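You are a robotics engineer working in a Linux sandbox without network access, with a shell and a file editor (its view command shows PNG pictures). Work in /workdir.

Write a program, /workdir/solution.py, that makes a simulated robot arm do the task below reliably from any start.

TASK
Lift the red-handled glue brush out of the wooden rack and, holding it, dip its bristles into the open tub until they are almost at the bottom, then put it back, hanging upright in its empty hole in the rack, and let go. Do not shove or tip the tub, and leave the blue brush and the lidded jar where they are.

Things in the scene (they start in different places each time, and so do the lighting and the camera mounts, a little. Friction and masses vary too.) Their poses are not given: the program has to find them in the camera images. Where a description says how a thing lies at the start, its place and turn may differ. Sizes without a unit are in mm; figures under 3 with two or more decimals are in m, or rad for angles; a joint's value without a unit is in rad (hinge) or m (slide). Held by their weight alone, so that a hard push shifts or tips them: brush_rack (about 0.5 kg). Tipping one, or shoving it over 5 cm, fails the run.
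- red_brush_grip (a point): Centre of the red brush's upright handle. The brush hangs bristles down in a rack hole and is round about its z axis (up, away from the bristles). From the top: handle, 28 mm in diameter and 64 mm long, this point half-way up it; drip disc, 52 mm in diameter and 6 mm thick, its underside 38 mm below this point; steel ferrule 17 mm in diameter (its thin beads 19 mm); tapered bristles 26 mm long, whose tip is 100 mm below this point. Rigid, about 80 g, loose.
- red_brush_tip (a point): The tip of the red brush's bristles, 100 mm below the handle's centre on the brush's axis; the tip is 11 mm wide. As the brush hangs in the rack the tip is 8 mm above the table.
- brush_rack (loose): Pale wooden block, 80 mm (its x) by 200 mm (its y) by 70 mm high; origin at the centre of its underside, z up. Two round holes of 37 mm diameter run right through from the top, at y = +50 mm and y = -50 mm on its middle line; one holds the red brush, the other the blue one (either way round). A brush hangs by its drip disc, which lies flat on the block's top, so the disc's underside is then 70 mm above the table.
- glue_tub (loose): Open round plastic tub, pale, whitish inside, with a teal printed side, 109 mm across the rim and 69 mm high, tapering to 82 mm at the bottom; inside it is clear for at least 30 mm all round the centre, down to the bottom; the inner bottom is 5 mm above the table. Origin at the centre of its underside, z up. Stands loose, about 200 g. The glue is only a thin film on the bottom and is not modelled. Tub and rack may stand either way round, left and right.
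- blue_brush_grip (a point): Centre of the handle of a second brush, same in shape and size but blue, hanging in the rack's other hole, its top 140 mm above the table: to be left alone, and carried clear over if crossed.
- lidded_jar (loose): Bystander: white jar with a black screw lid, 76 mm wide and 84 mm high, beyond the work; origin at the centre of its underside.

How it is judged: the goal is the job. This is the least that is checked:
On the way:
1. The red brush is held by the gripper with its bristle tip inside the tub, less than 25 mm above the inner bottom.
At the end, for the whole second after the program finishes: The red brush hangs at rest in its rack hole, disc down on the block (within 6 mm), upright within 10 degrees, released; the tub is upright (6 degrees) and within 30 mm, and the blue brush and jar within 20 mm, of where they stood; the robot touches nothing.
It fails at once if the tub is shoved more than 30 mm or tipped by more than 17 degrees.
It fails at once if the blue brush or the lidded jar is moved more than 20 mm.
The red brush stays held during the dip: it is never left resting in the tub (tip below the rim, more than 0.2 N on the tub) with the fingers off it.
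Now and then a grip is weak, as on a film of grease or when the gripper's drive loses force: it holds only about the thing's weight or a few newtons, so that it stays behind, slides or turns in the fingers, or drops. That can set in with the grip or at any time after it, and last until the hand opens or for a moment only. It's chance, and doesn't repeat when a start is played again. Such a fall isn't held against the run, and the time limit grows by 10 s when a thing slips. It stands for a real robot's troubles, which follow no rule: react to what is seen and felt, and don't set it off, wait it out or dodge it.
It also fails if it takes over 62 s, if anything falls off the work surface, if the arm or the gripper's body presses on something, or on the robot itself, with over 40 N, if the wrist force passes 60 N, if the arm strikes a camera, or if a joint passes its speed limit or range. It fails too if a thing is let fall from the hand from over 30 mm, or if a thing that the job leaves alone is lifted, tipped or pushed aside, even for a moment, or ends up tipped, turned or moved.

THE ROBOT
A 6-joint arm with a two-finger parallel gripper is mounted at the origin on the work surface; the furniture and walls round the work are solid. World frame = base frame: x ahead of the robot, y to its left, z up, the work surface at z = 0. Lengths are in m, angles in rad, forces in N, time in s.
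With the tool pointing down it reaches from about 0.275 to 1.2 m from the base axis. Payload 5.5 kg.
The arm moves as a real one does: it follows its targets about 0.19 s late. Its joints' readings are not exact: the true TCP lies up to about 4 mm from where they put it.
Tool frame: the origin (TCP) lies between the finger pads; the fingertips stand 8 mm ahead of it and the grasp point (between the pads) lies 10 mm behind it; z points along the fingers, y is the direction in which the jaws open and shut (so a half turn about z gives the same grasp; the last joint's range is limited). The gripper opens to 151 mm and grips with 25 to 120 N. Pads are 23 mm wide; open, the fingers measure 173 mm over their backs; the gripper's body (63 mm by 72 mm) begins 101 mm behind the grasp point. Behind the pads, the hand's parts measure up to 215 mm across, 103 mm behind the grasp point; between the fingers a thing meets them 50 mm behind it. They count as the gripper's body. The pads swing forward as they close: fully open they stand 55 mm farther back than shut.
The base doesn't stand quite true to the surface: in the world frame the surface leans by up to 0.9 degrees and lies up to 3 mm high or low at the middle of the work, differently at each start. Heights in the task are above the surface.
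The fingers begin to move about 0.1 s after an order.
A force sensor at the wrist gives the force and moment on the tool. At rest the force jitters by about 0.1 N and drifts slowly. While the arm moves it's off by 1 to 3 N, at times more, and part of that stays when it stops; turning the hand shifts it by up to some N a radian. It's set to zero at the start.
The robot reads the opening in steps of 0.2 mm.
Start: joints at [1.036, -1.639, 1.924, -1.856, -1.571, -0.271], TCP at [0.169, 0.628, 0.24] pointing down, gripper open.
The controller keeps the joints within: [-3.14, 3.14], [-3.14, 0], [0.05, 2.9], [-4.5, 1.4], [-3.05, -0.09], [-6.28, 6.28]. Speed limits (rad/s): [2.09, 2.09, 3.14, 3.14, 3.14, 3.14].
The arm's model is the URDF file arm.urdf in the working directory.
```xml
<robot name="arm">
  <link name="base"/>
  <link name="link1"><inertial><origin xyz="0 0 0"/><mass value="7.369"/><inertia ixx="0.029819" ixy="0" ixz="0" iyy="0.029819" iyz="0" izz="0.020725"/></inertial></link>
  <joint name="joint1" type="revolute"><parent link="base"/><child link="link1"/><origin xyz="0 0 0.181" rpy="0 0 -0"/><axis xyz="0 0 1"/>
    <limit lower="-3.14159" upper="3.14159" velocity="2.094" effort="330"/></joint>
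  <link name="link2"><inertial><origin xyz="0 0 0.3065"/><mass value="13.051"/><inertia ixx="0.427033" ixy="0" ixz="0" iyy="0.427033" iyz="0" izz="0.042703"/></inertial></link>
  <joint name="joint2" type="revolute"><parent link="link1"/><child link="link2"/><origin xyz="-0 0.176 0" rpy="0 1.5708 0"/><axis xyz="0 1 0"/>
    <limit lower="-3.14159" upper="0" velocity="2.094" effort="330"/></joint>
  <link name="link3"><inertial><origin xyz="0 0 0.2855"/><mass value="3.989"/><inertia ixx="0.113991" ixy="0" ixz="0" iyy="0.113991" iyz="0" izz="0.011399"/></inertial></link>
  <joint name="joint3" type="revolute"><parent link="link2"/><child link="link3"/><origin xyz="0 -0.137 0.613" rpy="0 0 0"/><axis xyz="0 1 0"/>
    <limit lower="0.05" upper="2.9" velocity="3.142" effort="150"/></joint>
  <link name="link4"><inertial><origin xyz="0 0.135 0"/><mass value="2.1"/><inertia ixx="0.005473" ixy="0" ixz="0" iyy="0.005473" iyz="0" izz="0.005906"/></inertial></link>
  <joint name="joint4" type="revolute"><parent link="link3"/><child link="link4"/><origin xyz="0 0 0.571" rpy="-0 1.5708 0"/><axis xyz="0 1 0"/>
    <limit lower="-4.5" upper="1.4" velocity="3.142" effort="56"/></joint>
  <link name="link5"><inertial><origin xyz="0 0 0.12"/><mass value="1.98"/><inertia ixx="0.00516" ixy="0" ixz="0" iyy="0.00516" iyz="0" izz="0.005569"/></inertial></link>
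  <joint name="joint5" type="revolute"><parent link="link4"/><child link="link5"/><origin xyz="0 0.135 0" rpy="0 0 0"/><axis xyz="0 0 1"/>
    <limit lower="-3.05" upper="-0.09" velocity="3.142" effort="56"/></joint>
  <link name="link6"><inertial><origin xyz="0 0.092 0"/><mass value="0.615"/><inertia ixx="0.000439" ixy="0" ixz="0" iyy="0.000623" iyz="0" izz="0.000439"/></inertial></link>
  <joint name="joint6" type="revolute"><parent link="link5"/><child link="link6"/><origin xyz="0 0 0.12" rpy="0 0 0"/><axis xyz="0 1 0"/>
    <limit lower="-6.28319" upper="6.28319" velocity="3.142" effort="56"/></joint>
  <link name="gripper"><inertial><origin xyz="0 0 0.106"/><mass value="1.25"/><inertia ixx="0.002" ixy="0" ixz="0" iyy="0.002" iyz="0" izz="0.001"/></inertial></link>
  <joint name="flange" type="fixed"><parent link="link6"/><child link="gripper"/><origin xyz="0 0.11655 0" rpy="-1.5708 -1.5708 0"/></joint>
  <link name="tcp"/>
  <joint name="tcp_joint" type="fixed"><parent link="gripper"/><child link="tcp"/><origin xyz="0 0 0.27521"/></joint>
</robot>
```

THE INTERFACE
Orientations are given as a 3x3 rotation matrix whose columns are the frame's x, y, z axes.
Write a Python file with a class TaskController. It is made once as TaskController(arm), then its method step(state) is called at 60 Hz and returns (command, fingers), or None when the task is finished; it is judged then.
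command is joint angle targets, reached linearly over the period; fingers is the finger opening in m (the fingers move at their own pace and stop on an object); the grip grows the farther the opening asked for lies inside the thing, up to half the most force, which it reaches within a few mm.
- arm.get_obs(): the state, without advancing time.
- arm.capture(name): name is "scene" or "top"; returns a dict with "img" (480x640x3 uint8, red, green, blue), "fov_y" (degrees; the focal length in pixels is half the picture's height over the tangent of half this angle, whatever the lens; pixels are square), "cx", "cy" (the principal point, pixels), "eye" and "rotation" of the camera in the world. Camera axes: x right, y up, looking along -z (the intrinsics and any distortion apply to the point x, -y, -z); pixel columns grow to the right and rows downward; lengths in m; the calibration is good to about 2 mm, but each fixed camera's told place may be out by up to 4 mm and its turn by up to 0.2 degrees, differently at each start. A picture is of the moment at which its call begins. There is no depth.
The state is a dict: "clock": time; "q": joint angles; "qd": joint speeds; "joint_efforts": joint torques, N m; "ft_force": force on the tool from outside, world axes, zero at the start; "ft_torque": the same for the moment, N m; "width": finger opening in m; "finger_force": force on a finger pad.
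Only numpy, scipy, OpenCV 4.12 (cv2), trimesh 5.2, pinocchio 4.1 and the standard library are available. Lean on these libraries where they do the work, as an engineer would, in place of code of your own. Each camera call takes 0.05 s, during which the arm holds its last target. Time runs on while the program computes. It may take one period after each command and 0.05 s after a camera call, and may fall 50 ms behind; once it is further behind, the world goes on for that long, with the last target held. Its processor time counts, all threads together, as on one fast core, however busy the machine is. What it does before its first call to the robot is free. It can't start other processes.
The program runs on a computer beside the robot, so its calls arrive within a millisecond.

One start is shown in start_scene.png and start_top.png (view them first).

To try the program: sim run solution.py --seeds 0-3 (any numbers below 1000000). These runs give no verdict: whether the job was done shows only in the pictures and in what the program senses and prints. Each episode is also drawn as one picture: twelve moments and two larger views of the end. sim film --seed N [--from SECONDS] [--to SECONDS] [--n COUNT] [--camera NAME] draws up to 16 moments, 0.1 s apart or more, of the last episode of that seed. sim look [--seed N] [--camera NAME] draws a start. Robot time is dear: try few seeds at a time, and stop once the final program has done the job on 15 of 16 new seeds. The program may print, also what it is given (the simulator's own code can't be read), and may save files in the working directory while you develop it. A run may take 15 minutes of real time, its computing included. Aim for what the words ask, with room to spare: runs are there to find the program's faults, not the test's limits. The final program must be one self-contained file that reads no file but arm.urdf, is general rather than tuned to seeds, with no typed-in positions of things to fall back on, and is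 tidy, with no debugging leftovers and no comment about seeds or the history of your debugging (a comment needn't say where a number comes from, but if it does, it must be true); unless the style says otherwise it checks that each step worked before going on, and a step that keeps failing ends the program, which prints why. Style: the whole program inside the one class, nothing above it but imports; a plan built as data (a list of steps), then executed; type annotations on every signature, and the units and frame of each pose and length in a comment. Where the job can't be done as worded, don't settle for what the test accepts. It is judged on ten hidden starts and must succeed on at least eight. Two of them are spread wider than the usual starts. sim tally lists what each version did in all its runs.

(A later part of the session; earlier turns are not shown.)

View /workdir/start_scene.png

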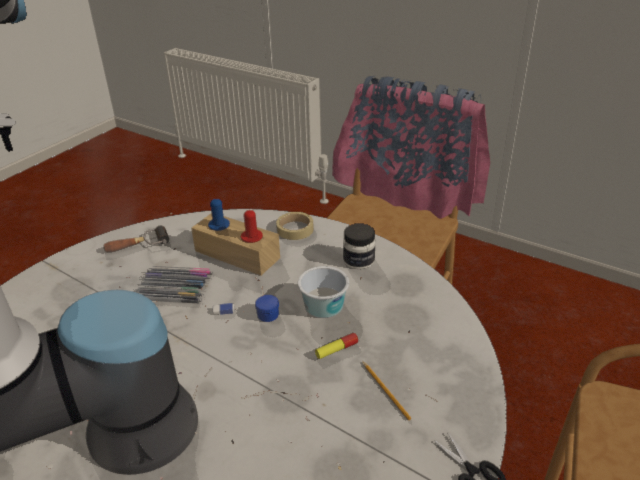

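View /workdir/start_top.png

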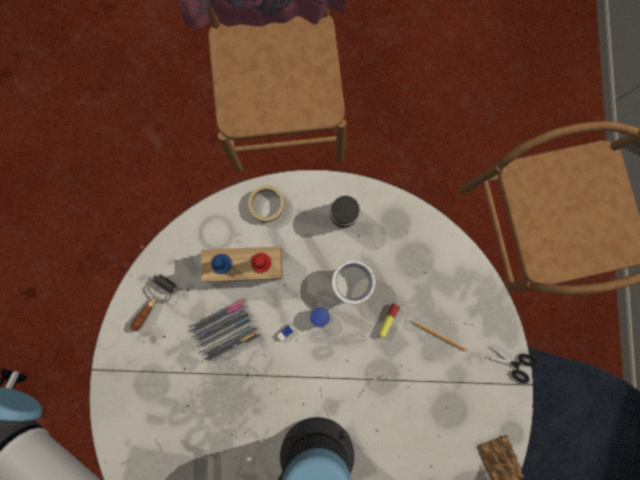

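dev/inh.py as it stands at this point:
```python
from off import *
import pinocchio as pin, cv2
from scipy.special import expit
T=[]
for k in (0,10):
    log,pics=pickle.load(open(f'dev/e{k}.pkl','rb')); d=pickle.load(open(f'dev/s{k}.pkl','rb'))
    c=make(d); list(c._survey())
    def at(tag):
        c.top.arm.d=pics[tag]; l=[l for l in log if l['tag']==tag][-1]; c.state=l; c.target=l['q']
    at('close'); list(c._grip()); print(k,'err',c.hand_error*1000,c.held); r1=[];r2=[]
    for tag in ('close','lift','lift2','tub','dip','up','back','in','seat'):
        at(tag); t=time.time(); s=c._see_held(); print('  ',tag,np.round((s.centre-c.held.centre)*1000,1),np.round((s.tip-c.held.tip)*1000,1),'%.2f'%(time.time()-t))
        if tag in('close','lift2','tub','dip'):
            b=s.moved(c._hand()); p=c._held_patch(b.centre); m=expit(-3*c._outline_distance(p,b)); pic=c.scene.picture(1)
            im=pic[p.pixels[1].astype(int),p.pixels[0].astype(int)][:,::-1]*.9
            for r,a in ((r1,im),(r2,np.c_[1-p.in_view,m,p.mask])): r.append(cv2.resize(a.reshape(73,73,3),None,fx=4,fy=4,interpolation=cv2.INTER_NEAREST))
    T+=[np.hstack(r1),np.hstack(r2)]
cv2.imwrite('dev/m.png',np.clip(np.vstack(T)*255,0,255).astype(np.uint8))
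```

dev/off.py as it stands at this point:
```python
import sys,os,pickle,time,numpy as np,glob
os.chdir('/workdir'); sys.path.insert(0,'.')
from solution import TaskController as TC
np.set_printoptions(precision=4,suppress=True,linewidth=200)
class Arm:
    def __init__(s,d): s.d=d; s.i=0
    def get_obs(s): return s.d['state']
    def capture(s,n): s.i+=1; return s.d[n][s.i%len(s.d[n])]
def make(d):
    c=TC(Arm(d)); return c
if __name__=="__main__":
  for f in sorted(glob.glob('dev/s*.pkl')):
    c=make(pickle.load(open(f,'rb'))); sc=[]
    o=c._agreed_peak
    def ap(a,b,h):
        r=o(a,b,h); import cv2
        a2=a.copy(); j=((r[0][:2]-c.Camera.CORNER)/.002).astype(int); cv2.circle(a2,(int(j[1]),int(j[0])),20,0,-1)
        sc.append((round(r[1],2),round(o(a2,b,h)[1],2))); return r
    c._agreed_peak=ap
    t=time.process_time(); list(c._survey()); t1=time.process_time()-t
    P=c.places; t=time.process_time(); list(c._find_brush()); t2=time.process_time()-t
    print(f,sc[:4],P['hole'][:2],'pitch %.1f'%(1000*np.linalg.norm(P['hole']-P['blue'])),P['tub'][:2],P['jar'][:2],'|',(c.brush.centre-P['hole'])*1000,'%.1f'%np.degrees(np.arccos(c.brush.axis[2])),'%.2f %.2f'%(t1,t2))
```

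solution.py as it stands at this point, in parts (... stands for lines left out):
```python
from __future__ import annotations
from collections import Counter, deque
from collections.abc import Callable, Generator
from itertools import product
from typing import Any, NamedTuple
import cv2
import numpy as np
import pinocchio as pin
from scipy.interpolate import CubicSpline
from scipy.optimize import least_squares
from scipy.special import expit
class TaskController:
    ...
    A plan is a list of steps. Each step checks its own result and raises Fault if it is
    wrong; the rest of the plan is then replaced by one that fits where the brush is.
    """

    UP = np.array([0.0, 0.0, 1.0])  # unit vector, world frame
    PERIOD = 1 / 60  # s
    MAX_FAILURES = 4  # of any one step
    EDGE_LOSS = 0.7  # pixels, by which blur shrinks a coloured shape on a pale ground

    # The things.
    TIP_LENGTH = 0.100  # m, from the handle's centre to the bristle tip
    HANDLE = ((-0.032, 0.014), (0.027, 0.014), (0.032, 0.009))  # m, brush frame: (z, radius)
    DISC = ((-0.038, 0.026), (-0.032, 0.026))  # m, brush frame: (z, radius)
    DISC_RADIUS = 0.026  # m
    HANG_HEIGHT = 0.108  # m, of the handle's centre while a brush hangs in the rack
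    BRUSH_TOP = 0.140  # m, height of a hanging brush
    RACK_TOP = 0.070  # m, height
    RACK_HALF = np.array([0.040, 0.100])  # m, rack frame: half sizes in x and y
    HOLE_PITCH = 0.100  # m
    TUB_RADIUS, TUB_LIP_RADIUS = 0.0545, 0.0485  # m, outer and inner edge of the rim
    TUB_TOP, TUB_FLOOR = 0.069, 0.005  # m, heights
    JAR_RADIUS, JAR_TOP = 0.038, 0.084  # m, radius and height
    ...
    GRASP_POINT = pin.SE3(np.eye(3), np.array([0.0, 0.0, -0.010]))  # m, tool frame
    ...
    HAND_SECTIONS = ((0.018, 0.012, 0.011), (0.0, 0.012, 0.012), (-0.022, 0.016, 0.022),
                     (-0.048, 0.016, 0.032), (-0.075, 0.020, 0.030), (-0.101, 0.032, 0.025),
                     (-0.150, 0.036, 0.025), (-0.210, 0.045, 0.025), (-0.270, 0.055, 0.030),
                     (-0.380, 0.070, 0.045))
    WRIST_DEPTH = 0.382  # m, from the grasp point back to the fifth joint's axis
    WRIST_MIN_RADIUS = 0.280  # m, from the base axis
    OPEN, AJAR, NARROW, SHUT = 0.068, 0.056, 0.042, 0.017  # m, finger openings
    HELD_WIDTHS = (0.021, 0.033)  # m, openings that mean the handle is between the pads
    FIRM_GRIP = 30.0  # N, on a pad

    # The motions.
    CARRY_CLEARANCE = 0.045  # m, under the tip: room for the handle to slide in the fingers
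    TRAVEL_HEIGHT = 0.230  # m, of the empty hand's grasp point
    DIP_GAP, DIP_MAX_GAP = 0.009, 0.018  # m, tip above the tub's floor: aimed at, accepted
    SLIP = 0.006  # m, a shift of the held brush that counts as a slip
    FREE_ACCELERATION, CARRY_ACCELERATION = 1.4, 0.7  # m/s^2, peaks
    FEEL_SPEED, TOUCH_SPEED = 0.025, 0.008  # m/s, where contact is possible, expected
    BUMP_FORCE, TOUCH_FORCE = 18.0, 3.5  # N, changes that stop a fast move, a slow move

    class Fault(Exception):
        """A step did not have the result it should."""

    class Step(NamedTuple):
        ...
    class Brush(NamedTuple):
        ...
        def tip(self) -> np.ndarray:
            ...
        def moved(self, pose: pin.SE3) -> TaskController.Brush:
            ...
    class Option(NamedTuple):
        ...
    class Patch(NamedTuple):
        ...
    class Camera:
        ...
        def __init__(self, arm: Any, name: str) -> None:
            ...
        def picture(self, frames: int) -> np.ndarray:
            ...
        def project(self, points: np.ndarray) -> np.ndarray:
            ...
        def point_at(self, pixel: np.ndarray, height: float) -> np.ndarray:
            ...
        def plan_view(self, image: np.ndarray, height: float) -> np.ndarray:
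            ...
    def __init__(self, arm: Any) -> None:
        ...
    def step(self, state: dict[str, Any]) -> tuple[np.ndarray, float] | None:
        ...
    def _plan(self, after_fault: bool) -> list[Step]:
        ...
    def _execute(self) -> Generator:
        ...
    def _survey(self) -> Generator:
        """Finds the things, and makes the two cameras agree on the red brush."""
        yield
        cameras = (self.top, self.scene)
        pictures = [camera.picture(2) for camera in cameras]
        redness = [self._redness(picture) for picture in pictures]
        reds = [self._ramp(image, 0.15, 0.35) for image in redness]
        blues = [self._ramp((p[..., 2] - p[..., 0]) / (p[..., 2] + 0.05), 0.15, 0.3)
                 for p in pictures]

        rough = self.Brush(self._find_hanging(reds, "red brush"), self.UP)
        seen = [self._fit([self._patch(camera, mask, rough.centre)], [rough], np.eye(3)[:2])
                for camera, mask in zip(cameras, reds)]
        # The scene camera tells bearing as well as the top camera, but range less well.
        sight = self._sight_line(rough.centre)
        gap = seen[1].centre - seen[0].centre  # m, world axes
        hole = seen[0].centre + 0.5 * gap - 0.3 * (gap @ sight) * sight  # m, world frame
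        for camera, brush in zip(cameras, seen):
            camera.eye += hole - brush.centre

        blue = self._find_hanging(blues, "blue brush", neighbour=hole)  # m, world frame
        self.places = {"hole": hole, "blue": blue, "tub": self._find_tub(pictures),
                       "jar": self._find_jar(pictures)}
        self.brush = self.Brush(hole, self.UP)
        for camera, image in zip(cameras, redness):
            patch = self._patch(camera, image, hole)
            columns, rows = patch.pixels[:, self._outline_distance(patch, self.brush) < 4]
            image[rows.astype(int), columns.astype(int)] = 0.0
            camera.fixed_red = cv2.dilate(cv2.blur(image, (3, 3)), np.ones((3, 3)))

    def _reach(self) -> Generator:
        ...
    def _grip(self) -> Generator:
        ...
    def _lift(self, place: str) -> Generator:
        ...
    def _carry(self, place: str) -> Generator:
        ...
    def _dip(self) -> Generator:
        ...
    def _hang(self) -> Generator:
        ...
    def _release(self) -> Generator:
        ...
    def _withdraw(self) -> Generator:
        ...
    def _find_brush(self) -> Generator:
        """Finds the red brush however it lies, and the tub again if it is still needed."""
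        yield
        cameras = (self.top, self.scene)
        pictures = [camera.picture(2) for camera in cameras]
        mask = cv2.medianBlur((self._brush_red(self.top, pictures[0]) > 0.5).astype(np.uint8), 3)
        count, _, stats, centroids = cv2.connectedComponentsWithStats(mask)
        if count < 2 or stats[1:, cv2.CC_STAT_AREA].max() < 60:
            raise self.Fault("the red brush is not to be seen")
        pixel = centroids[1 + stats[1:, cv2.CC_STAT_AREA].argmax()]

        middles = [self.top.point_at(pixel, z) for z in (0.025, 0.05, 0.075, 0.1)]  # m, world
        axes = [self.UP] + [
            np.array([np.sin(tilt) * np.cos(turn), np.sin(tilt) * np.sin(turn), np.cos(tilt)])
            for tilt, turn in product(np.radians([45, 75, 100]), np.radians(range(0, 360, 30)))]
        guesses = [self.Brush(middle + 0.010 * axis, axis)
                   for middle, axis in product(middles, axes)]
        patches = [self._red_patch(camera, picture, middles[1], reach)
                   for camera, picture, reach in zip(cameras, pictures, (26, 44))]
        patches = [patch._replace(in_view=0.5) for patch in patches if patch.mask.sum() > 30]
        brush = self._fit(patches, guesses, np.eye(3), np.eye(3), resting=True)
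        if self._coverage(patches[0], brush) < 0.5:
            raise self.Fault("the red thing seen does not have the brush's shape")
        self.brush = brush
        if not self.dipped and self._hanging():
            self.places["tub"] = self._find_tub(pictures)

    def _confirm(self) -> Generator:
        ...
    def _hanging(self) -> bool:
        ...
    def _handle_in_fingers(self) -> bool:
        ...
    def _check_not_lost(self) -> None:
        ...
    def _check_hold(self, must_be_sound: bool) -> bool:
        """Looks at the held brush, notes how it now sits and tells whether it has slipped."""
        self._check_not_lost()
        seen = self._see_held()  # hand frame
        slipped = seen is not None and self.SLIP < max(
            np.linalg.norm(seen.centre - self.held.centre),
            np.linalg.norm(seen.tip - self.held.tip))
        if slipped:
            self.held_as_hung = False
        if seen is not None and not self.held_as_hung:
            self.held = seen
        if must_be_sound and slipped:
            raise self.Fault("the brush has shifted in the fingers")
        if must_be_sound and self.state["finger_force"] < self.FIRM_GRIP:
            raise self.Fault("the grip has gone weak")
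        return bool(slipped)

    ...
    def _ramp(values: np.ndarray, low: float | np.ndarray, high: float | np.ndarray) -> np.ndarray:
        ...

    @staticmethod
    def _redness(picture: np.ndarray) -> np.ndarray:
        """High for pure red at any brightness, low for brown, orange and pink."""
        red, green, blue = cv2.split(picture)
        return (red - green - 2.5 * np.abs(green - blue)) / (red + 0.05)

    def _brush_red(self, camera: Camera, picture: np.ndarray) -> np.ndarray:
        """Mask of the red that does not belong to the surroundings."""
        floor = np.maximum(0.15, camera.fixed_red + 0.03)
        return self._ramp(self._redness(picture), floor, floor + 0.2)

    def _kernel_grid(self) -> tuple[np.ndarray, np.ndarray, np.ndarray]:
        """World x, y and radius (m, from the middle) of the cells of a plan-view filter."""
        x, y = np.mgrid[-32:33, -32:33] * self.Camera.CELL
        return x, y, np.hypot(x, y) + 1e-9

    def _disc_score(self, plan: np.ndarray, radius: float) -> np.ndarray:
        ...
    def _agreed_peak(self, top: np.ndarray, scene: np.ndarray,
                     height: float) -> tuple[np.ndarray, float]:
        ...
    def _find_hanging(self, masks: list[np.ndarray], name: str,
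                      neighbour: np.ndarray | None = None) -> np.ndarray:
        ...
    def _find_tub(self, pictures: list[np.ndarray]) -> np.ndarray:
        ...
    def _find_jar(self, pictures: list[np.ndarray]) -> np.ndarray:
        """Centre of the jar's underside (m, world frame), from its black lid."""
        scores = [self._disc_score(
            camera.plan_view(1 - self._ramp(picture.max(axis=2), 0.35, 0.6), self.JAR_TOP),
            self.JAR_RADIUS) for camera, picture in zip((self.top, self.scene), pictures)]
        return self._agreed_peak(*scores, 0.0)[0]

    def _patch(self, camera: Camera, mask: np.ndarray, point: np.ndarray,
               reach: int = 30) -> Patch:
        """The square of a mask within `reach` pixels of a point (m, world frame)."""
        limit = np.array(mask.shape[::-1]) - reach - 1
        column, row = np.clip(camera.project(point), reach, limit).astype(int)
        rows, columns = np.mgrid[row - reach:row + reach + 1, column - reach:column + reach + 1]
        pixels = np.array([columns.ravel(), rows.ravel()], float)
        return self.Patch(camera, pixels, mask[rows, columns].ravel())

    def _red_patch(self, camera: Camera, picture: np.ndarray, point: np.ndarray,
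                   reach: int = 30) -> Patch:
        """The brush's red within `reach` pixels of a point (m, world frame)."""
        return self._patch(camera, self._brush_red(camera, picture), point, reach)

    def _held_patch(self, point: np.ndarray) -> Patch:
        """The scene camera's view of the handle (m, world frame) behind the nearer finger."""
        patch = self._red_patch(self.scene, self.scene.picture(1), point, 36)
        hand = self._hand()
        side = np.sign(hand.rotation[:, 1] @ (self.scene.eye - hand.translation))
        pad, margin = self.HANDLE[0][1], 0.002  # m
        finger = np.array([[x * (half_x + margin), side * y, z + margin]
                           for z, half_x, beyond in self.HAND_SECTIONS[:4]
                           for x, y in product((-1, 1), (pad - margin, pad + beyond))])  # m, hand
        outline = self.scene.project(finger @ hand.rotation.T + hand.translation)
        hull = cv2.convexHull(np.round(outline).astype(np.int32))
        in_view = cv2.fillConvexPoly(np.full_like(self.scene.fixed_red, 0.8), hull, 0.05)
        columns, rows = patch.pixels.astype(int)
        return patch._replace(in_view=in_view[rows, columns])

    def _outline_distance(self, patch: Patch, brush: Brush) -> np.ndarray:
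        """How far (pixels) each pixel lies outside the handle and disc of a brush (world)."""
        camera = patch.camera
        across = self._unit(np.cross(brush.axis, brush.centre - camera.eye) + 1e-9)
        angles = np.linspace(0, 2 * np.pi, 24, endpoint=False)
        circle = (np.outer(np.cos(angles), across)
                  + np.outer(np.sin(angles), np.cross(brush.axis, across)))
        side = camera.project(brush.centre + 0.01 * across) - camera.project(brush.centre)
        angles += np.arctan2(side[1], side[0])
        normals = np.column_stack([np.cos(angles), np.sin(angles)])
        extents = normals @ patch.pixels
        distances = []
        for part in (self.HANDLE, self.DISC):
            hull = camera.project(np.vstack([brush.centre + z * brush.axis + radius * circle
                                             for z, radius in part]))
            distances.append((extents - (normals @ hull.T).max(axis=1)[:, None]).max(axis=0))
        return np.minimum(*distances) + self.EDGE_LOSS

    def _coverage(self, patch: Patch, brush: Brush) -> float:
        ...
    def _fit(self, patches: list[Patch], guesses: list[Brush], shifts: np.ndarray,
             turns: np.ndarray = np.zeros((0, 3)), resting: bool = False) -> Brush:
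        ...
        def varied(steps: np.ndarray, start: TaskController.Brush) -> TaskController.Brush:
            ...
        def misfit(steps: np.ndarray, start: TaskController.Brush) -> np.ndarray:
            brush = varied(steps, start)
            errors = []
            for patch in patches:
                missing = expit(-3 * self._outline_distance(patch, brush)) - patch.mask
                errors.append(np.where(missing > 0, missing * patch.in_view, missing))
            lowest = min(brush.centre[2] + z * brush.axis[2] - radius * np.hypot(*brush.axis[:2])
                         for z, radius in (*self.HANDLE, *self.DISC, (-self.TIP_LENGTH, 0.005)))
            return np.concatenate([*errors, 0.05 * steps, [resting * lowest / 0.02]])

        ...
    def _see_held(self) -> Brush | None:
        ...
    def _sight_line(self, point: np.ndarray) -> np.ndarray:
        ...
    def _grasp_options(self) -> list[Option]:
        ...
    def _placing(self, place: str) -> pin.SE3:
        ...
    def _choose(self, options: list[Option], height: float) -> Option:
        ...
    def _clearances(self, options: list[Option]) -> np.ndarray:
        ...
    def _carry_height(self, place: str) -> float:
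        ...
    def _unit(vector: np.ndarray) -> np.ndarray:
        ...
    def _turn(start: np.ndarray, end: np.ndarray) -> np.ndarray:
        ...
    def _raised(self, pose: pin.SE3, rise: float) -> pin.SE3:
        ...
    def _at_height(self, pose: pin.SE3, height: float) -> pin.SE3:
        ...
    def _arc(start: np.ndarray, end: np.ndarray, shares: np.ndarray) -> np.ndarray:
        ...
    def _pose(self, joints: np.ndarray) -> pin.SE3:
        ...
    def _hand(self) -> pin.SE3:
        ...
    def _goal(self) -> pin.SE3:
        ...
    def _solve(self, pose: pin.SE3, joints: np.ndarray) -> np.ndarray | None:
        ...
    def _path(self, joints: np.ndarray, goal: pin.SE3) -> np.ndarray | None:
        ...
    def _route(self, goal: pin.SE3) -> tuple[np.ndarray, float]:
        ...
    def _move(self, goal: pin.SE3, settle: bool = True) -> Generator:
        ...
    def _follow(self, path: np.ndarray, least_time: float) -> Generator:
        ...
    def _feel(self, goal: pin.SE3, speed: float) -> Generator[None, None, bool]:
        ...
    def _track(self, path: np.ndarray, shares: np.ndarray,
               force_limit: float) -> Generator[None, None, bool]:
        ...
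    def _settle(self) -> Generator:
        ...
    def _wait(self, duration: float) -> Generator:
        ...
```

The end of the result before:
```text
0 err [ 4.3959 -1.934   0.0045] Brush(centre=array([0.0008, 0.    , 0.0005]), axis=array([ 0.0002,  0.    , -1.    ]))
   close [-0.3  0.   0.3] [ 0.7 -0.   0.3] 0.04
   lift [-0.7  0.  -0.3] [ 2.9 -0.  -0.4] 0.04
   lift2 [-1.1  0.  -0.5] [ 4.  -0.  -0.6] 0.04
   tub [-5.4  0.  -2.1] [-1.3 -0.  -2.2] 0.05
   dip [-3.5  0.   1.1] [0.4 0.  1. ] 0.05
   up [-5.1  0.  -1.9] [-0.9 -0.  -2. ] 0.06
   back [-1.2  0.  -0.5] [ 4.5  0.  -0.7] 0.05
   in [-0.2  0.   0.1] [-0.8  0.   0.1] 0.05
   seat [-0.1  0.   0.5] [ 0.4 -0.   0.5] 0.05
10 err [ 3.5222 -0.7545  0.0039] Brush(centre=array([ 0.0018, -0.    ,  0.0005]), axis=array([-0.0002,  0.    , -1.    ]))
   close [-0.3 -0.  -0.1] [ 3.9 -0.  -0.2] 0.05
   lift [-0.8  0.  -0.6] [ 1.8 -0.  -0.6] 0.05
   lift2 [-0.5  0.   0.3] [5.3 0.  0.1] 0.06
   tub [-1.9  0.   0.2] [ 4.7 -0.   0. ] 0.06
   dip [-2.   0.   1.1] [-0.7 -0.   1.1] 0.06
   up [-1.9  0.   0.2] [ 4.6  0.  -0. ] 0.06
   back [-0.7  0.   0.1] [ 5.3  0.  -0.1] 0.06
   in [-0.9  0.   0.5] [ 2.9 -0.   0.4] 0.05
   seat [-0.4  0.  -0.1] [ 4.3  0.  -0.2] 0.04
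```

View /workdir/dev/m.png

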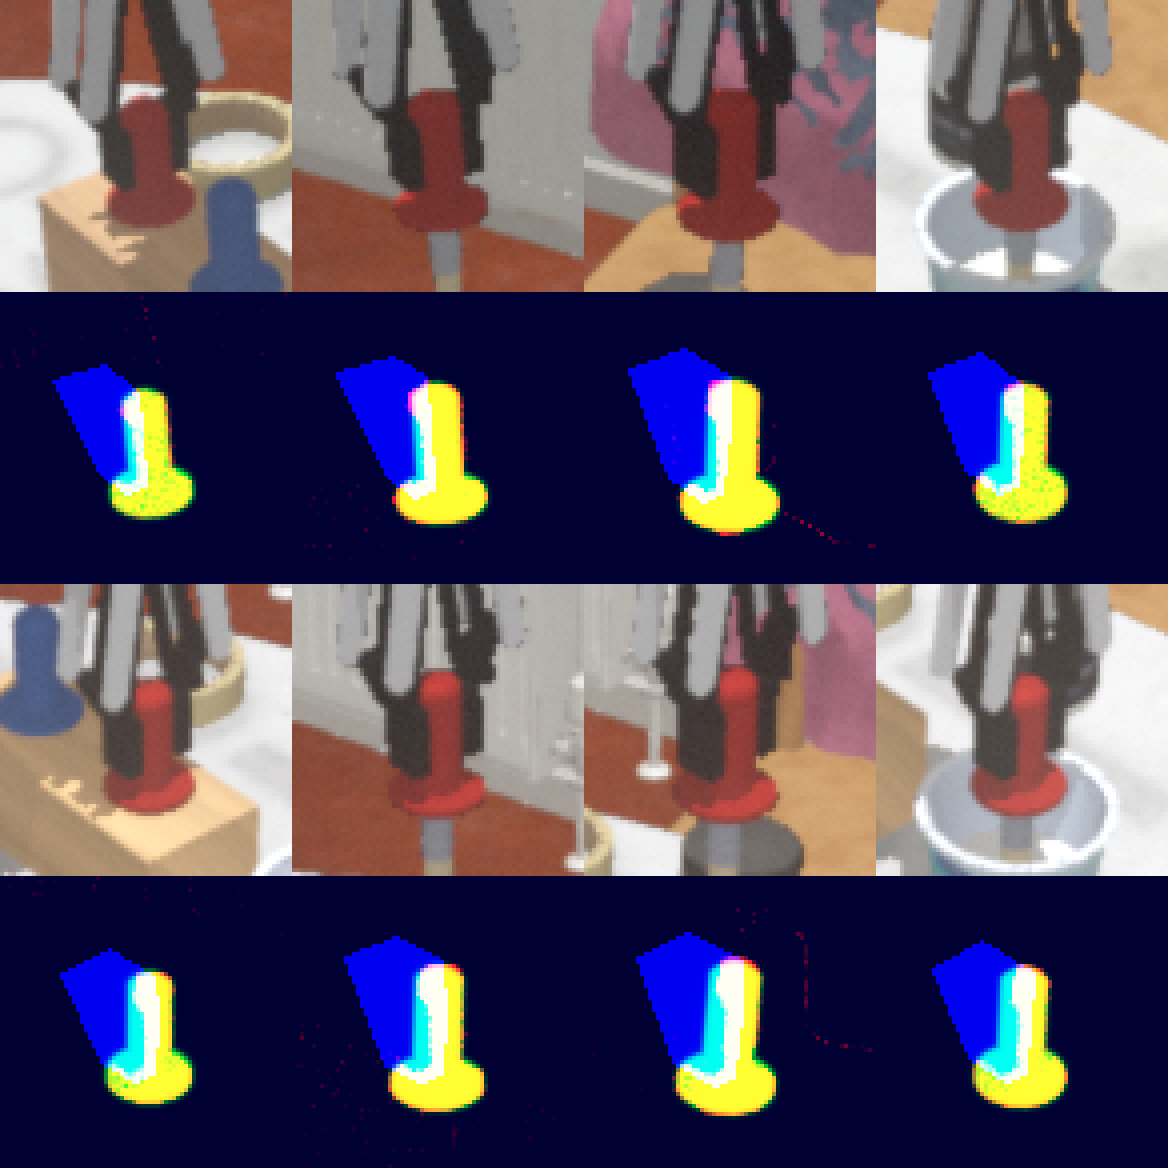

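```bash
cd /workdir; python3 - <<'E'
s=open('solution.py').read()
s=s.replace("    EDGE_LOSS = 0.7  # pixels, by which blur shrinks a coloured shape on a pale ground\n","")
s=s.replace(" + self.EDGE_LOSS","")
a=s.index("    def _patch(self"); b=s.index("    def _held_patch")
s=s[:a]+'''    def _patch(self, camera: Camera, picture: np.ndarray, point: np.ndarray,
               reach: int) -> Patch:
        """The brush's red within `reach` pixels of a point (m, world frame)."""
        limit = np.array(camera.fixed_red.shape[::-1]) - reach - 1
        column, row = np.clip(camera.project(point), reach, limit).astype(int)
        rows, columns = np.mgrid[row - reach:row + reach + 1, column - reach:column + reach + 1]
        colours = picture[rows, columns]
        mask = self._red_mask(colours, camera.fixed_red[rows, columns])

        # An edge pixel is a mix of the colours on its two sides: the mix places the edge.
        solid = cv2.medianBlur((mask > 0.5).astype(np.uint8), 3)
        inside, outside = cv2.erode(solid, np.ones((3, 3))), 1 - cv2.dilate(solid, np.ones((3, 3)))
        front, behind = (cv2.GaussianBlur(colours * side[..., None], (9, 9), 1.0)
                         / (cv2.GaussianBlur(np.float32(side), (9, 9), 1.0)[..., None] + 1e-9)
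                         for side in (inside, outside))
        contrast = front - behind
        mix = ((((colours - behind) * contrast).sum(axis=2) + 0.03 * mask)
               / ((contrast ** 2).sum(axis=2) + 0.03))
        mask = np.where(inside | outside, inside, np.clip(mix, 0.0, 1.0))
        return self.Patch(camera, np.array([columns.ravel(), rows.ravel()], float), mask.ravel())

'''+s[b:]
a=s.index("    def _brush_red("); b=s.index("    def _kernel_grid")
s=s[:a]+'''    def _red_mask(self, picture: np.ndarray, fixed_red: np.ndarray) -> np.ndarray:
        """From 0 to 1: how far each pixel is redder than the fixed surroundings."""
        floor = np.maximum(0.15, fixed_red + 0.03)
        return self._ramp(self._redness(picture), floor, floor + 0.2)

'''+s[b:]
s=s.replace("self._red_patch(","self._patch(")
s=s.replace('''        mask = cv2.medianBlur((self._brush_red(self.top, pictures[0]) > 0.5).astype(np.uint8), 3)
        count, _, stats, centroids = cv2.connectedComponentsWithStats(mask)
''','''        red = (self._red_mask(pictures[0], self.top.fixed_red) > 0.5).astype(np.uint8)
        count, _, stats, centroids = cv2.connectedComponentsWithStats(cv2.medianBlur(red, 3))
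''')
s=s.replace('''        redness = [self._redness(picture) for picture in pictures]
        reds = [self._ramp(image, 0.15, 0.35) for image in redness]
''','''        reds = [self._ramp(self._redness(picture), 0.15, 0.35) for picture in pictures]
''')
s=s.replace('''        seen = [self._fit([self._patch(camera, mask, rough.centre)], [rough], np.eye(3)[:2])
                for camera, mask in zip(cameras, reds)]
''','''        seen = [self._fit([self._patch(camera, picture, rough.centre, 26)], [rough], np.eye(3)[:2])
                for camera, picture in zip(cameras, pictures)]
''')
s=s.replace('''        for camera, image in zip(cameras, redness):
            patch = self._patch(camera, image, hole)
''','''        for camera, picture in zip(cameras, pictures):
            patch, image = self._patch(camera, picture, hole, 30), self._redness(picture)
''')
s=s.replace("expit(-3 * self","expit(-2.5 * self")
open('solution.py','w').write(s)
E
OMP_NUM_THREADS=1 python3 dev/inh.py;OMP_NUM_THREADS=1 python3 dev/off.py
```

```text
0 err [ 3.5982 -1.583   0.0037] Brush(centre=array([0.0005, 0.    , 0.0005]), axis=array([ 0.0002,  0.    , -1.    ]))
   close [ 0.5  0.  -0.4] [ 0.5  0.  -0.4] 0.05
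   lift [ 0.   0.  -0.8] [ 1.4 -0.  -0.9] 0.05
   lift2 [-0.2  0.  -1.6] [ 0.  -0.  -1.6] 0.06
   tub [-3.4  0.  -1.7] [-2.3 -0.  -1.7] 0.04
   dip [-2.7 -0.   0. ] [-1.4 -0.  -0. ] 0.05
   up [-3.2  0.  -1.6] [-2.3 -0.  -1.6] 0.04
   back [-0.6  0.  -1.7] [ 1.  -0.  -1.7] 0.05
   in [ 0.7  0.  -0.2] [ 1.3 -0.  -0.2] 0.04
   seat [ 0.6  0.  -0.3] [ 0.6 -0.  -0.3] 0.05
10 err [ 2.4594 -0.5268  0.0027] Brush(centre=array([0.0018, 0.    , 0.0005]), axis=array([-0.0002,  0.    , -1.    ]))
   close [ 0.6 -0.  -0.5] [-0.2 -0.  -0.5] 0.05
   lift [ 0.8  0.  -0.9] [ 0.5 -0.  -0.9] 0.05
   lift2 [ 0.9  0.  -1.6] [ 1.6 -0.  -1.6] 0.06
   tub [-0.4  0.  -1.1] [ 1.  -0.  -1.1] 0.05
   dip [-0.9  0.   0.1] [-0.2 -0.   0.1] 0.05
   up [-0.5  0.  -1.1] [ 0.8  0.  -1.1] 0.05
   back [ 0.9  0.  -1.6] [ 1.7 -0.  -1.6] 0.06
   in [ 0.3 -0.  -0.4] [ 0.4 -0.  -0.4] 0.05
   seat [ 0.6  0.  -0.5] [-0.2  0.  -0.5] 0.06
dev/s0.pkl [(0.85, 0.0), (0.87, 0.0), (0.56, 0.15), (0.52, 0.04)] [0.5066 0.0831] pitch 100.8 [ 0.528 -0.15 ] [ 0.662 -0.056] | [ 0.9155  0.6014 -0.8032] 1.5 0.27 0.78
dev/s1.pkl [(0.83, 0.01), (0.88, 0.0), (0.33, 0.14), (0.63, 0.05)] [ 0.5635 -0.1817] pitch 102.0 [0.53  0.278] [ 0.654 -0.048] | [ 1.6339  0.6949 -1.2909] 2.5 0.29 0.75
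dev/s10.pkl [(0.78, 0.01), (0.84, 0.0), (0.5, 0.17), (0.38, 0.02)] [0.478  0.0194] pitch 100.1 [ 0.466 -0.124] [ 0.638 -0.024] | [ 0.9984  0.5815 -0.8202] 1.7 0.31 0.74
dev/s11.pkl [(0.87, 0.0), (0.87, 0.0), (0.73, 0.16), (0.65, 0.06)] [0.4467 0.1346] pitch 101.7 [ 0.43 -0.15] [ 0.618 -0.028] | [ 1.3808  1.2928 -1.2746] 2.7 0.29 0.67
dev/s2.pkl [(0.87, 0.0), (0.87, 0.0), (0.71, 0.15), (0.48, 0.11)] [0.5001 0.1646] pitch 101.3 [ 0.602 -0.09 ] [0.522 0.026] | [ 1.0584  0.8706 -0.9407] 2.0 0.28 0.70
dev/s3.pkl [(0.86, 0.01), (0.89, 0.0), (0.37, 0.12), (0.57, 0.05)] [ 0.4656 -0.0334] pitch 97.0 [0.514 0.218] [ 0.662 -0.02 ] | [-0.013   0.2215 -0.4116] 0.6 0.25 0.78
dev/s4.pkl [(0.85, 0.01), (0.87, 0.0), (0.48, 0.1), (0.45, 0.06)] [0.511  0.0975] pitch 98.3 [ 0.47  -0.212] [ 0.664 -0.016] | [ 1.2472  1.0542 -1.1623] 2.1 0.28 0.79
dev/s5.pkl [(0.84, 0.01), (0.87, 0.0), (0.71, 0.07), (0.43, 0.07)] [ 0.5756 -0.1655] pitch 97.7 [0.446 0.12 ] [ 0.638 -0.03 ] | [ 1.2952  0.3953 -0.9809] 2.0 0.26 0.83
dev/s6.pkl [(0.79, 0.01), (0.76, 0.0), (0.55, 0.11), (0.34, 0.06)] [ 0.5158 -0.0147] pitch 96.8 [ 0.446 -0.144] [0.638 0.008] | [ 1.2865  0.9351 -1.1753] 2.1 0.25 0.72
dev/s7.pkl [(0.9, 0.01), (0.89, 0.0), (0.7, 0.11), (0.5, 0.06)] [0.4928 0.0378] pitch 99.5 [0.512 0.172] [ 0.616 -0.034] | [ 1.3856  1.048  -1.1125] 2.4 0.26 0.71
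dev/s8.pkl [(0.86, 0.02), (0.85, 0.0), (0.45, 0.08), (0.39, 0.05)] [0.5126 0.2144] pitch 97.9 [ 0.456 -0.236] [ 0.624 -0.02 ] | [ 0.511   0.5248 -0.6157] 0.9 0.25 0.74
dev/s9.pkl [(0.89, 0.01), (0.88, 0.0), (0.63, 0.13), (0.52, 0.06)] [ 0.5827 -0.2057] pitch 95.9 [0.45 0.13] [ 0.658 -0.036] | [ 0.7059  0.3235 -0.7058] 0.9 0.27 0.83
```

```bash
cd /workdir; python3 - <<'E'
s=open('solution.py').read()
s=s.replace("    SLIP = 0.006  # m, a shift of the held brush that counts as a slip\n","    SLIP_ALONG, SLIP_ASIDE = 0.0045, 0.009  # m, shifts of the held tip that count as a slip\n")
s=s.replace('''        slipped = seen is not None and self.SLIP < max(
            np.linalg.norm(seen.centre - self.held.centre),
            np.linalg.norm(seen.tip - self.held.tip))
''','''        shift = np.zeros(3) if seen is None else seen.tip - self.held.tip  # m, hand frame
        slipped = (abs(shift @ self.held.axis) > self.SLIP_ALONG
                   or np.linalg.norm(shift) > self.SLIP_ASIDE)
''')
open('solution.py','w').write(s)
E
cat > dev/wrap.txt <<'E'


import pickle, time
np.set_printoptions(precision=1, suppress=True, linewidth=200)
Base = TaskController
class Rec:
    def __init__(s, arm): s.arm = arm; s.shots = []; s.t = 0
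    def get_obs(s): return s.arm.get_obs()
    def capture(s, n):
        c = s.arm.capture(n); s.shots.append((s.t, n, c)); return c
class TaskController(Base):
    INJECT = __INJECT__   # (step name, occurrence, seconds into it, opening, duration)
    def __init__(s, arm):
        s.rec = Rec(arm); s.log = []; s.name = ''; s.t0 = 0; s.count = Counter(); s.inj = None; s.peak = 0
        super().__init__(s.rec)
        s.key = '%.5f' % s.rec.shots[0][2]['eye'][0]
    def _plan(s, after_fault):
        return [st._replace(action=s._wrapped(st)) for st in super()._plan(after_fault)]
    def _wrapped(s, st):
        def run(*a):
            s.name = st.name; s.t0 = s.state['clock']; s.count[st.name] += 1; s.peak = 0; s.notes = ''
            try: yield from st.action(*a)
            finally:
                x = ''
                if st.name.startswith('find') and s.brush is not None: x = f"brush {s.brush.centre*1000} axis {s.brush.axis*100}" + (f" { {k: v*1000 for k, v in s.places.items()} }" if 'things' in st.name else '')
                if st.name.startswith('grip'): x = f"err {s.hand_error*1000} held {s.held and s.held.centre*1000} {s.held and s.held.axis*100} z {s._hand().rotation[:,2]*100}"
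                print(f"{s.t0:5.1f}-{s.state['clock']:5.1f} {st.name[:18]:18s} p{s._hand().translation*1000} w{s.state['width']*1000:.1f} f{s.state['finger_force']:.0f} F{s.peak:.0f} {x}{s.notes}")
        return run
    def _see_held(s):
        r = super()._see_held(); s.notes += ' see:' + ('None' if r is None else str((r.tip - s.held.tip)*1000)); return r
    def _feel(s, g, v):
        r = yield from super()._feel(g, v); s.notes += f" feel:{r},{(s._hand().translation[2]-g.translation[2])*1000:.1f}"; return r
    def step(s, st):
        s.rec.t = st['clock']; s.peak = max(s.peak, np.linalg.norm(st['ft_force']))
        r = super().step(st); s.log.append(dict(st, name=s.name, target=s.target, p=s._hand().translation))
        if r is None: pickle.dump((s.log, s.rec.shots), open(f'dev/r_{s.key}.pkl', 'wb')); print('key', s.key); return r
        I = s.INJECT
        if I and s.inj is None and s.name.startswith(I[0]) and s.count[s.name] == I[1] and st['clock'] - s.t0 >= I[2]: s.inj = st['clock']; print('INJECT', st['clock'])
        if s.inj is not None and st['clock'] - s.inj < I[4]: return r[0], I[3]
        return r
E
cat > dev/mk.sh <<'E'
#!/bin/bash
# usage: mk.sh seeds [inject]
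cd /workdir; (cat solution.py; sed "s/__INJECT__/${2:-None}/" dev/wrap.txt) > dev/t.py; sim run dev/t.py --seeds $1
E
chmod +x dev/mk.sh; dev/mk.sh 1-3
```

```text
seed 1: ran (27.65 s, 0.48 s of it while the program computed)
  peaks (forces smoothed over 0.04 s; joint_speed as a share of its limit): {'wrist_N': 10.11, 'joint_speed': 0.61}
  printed:
      0.1-  0.1 find the things    p[169.5 627.5 250. ] w150.8 f0 F0 brush [ 563.4 -181.7  108. ] axis [  0.   0. 100.] {'hole': array([ 563.4, -181.7,  108. ]), 'blue': array([528., -86., 108.]), 'tub': array([530., 278.,   0.]), 'jar': array([654., -48.,   0.])}
      0.1-  4.9 reach for the brus p[ 563.3 -181.7  108.2] w68.0 f0 F5  feel:False,0.2
      4.9-  6.0 grip the handle    p[ 563.5 -181.9  108.6] w24.9 f59 F12 err [-0.2  0.1 -0. ] held [0.1 0.  0.6] [  -0.    0. -100.] z [   0.1   -0.1 -100. ]
      6.0-  7.7 lift the brush out p[ 563.1 -181.7  285.1] w24.7 f60 F9  see:[ 3.5 -0.  -0.2]
      7.7- 10.0 carry it to the tu p[530.1 277.4 285.5] w24.7 f60 F3  see:[-2.4 -0.  -0.5]
     10.0- 12.3 dip it             p[529.8 277.8 114.7] w24.7 f60 F2  feel:False,0.1 see:[ 0.7 -0.  -1.1]
     12.3- 13.9 lift it clear      p[530.  277.9 285.2] w24.7 f60 F2  see:[-1.   0.  -0.6]
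     13.9- 16.3 carry it to the ra p[ 563.4 -181.4  285.5] w24.7 f60 F3  see:[ 2.3 -0.  -0.1]
     16.3- 21.6 lower it into its  p[ 563.4 -181.9  108.6] w24.7 f61 F9  see:[ 2.3 -0.  -0.1] feel:False,0.1 feel:True,6.0 see:[ 3.9 -0.  -0.2]
     21.6- 22.2 let go             p[ 563.3 -181.9  108.7] w56.1 f0 F8 
     22.2- 25.8 withdraw           p[169.8 627.4 250. ] w56.1 f0 F5 
     25.8- 25.8 find the brush     p[169.7 627.4 250. ] w56.1 f0 F0 brush [ 564.7 -181.2  106.7] axis [ 3.1  1.1 99.9]
     25.8- 26.4 confirm that it ha p[169.3 627.6 250. ] w56.1 f0 F0 
    26.4 s: the brush has been dipped and hangs in its hole
    key 0.45162
seed 2: ran (24.27 s, 0.46 s of it while the program computed)
  peaks (forces smoothed over 0.04 s; joint_speed as a share of its limit): {'wrist_N': 9.04, 'joint_speed': 0.58}
  printed:
      0.1-  0.1 find the things    p[169.5 627.5 250. ] w150.8 f0 F0 brush [500.  164.7 108. ] axis [  0.   0. 100.] {'hole': array([500. , 164.7, 108. ]), 'blue': array([528., 262., 108.]), 'tub': array([602., -90.,   0.]), 'jar': array([522.,  26.,   0.])}
      0.1-  4.2 reach for the brus p[500.  164.7 108.2] w68.0 f0 F4  feel:False,0.2
      4.2-  5.3 grip the handle    p[505.3 164.6 108.5] w24.9 f60 F9 err [4.8 0.  0. ] held [0.  0.  0.5] [  -0.    0. -100.] z [   0.1   -0.  -100. ]
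      5.3-  6.8 lift the brush out p[504.8 164.7 229. ] w24.9 f60 F7  see:[ 4.5 -0.   0.1]
      6.8-  8.7 carry it to the tu p[601.9 -89.5 229.4] w24.9 f60 F3  see:[ 8.2 -0.  -0.3]
      8.7- 10.8 dip it             p[601.9 -90.  114.6] w24.9 f60 F2  feel:False,0.1 see:[5.  0.  0.2]
     10.8- 12.2 lift it clear      p[602. -90. 229.] w24.9 f60 F2  see:[ 7.5 -0.  -0.4]
     12.2- 14.1 carry it to the ra p[500.3 164.2 229.4] w24.9 f60 F3  see:[ 2.6 -0.   0.2]
     14.1- 19.1 lower it into its  p[500.1 164.6 108.4] w24.9 f61 F9  see:[ 2.  -0.   0.3] feel:False,0.2 feel:True,6.0 see:[ 7.5 -0.  -0.4]
     19.1- 19.7 let go             p[500.  164.6 108.5] w56.1 f0 F8 
     19.7- 22.4 withdraw           p[174.6 627.3 250. ] w56.1 f0 F3 
     22.4- 22.4 find the brush     p[174.6 627.3 250. ] w56.1 f0 F1 brush [500.2 165.7 106.9] axis [ 3.4  1.8 99.9]
     22.4- 23.0 confirm that it ha p[174.3 627.5 250. ] w56.1 f0 F0 
    23.0 s: the brush has been dipped and hangs in its hole
    key 0.41507
seed 3: ran (25.28 s, 0.45 s of it while the program computed)
  peaks (forces smoothed over 0.04 s; joint_speed as a share of its limit): {'wrist_N': 9.06, 'joint_speed': 0.6}
  printed:
      0.1-  0.1 find the things    p[169.5 627.5 250. ] w150.8 f0 F0 brush [465.6 -33.4 108. ] axis [  0.   0. 100.] {'hole': array([465.6, -33.4, 108. ]), 'blue': array([ 474., -130.,  108.]), 'tub': array([514., 218.,   0.]), 'jar': array([662., -20.,   0.])}
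      0.1-  4.7 reach for the brus p[465.5 -33.4 108.2] w68.0 f0 F4  feel:False,0.2
      4.7-  5.8 grip the handle    p[467.7 -34.1 108.5] w24.9 f59 F11 err [ 1.7 -0.5  0. ] held [ 0.1 -0.   0.5] [  -0.    0. -100.] z [   0.1   -0.  -100. ]
      5.8-  7.2 lift the brush out p[467.3 -33.9 229. ] w24.7 f60 F7  see:[ 1.8 -0.   1.2]
      7.2-  9.1 carry it to the tu p[513.9 217.5 229.4] w24.7 f60 F3  see:[ 0.7 -0.   2.1]
      9.1- 11.2 dip it             p[513.8 217.9 114.6] w24.7 f60 F3  feel:False,0.1 see:[0.2 0.  0.5]
     11.2- 12.7 lift it clear      p[514. 218. 229.] w24.7 f60 F3  see:[-0.8 -0.   2.1]
     12.7- 14.5 carry it to the ra p[465.7 -33.1 229.4] w24.7 f60 F3  see:[ 3.2 -0.   1.2]
     14.5- 19.6 lower it into its  p[465.6 -33.5 108.5] w24.7 f61 F8  see:[ 3.3 -0.   0.8] feel:False,0.1 feel:True,6.0 see:[ 3.9 -0.  -0.3]
     19.6- 20.1 let go             p[465.6 -33.5 108.5] w56.1 f0 F8 
     20.1- 23.4 withdraw           p[171.6 626.8 250. ] w56.1 f0 F3 
     23.4- 23.4 find the brush     p[171.5 626.9 250. ] w56.1 f0 F0 brush [465.  -33.4 107.6] axis [ -0.9   0.4 100. ]
     23.4- 24.0 confirm that it ha p[171.1 627.1 250. ] w56.1 f0 F0 
    24.0 s: the brush has been dipped and hangs in its hole
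    key 0.41325
seed 1 drawn, picture: /workdir/pics/film_19_1.png
seed 2 drawn, picture: /workdir/pics/film_19_2.png
seed 3 drawn, picture: /workdir/pics/film_19_3.png
3 run
```

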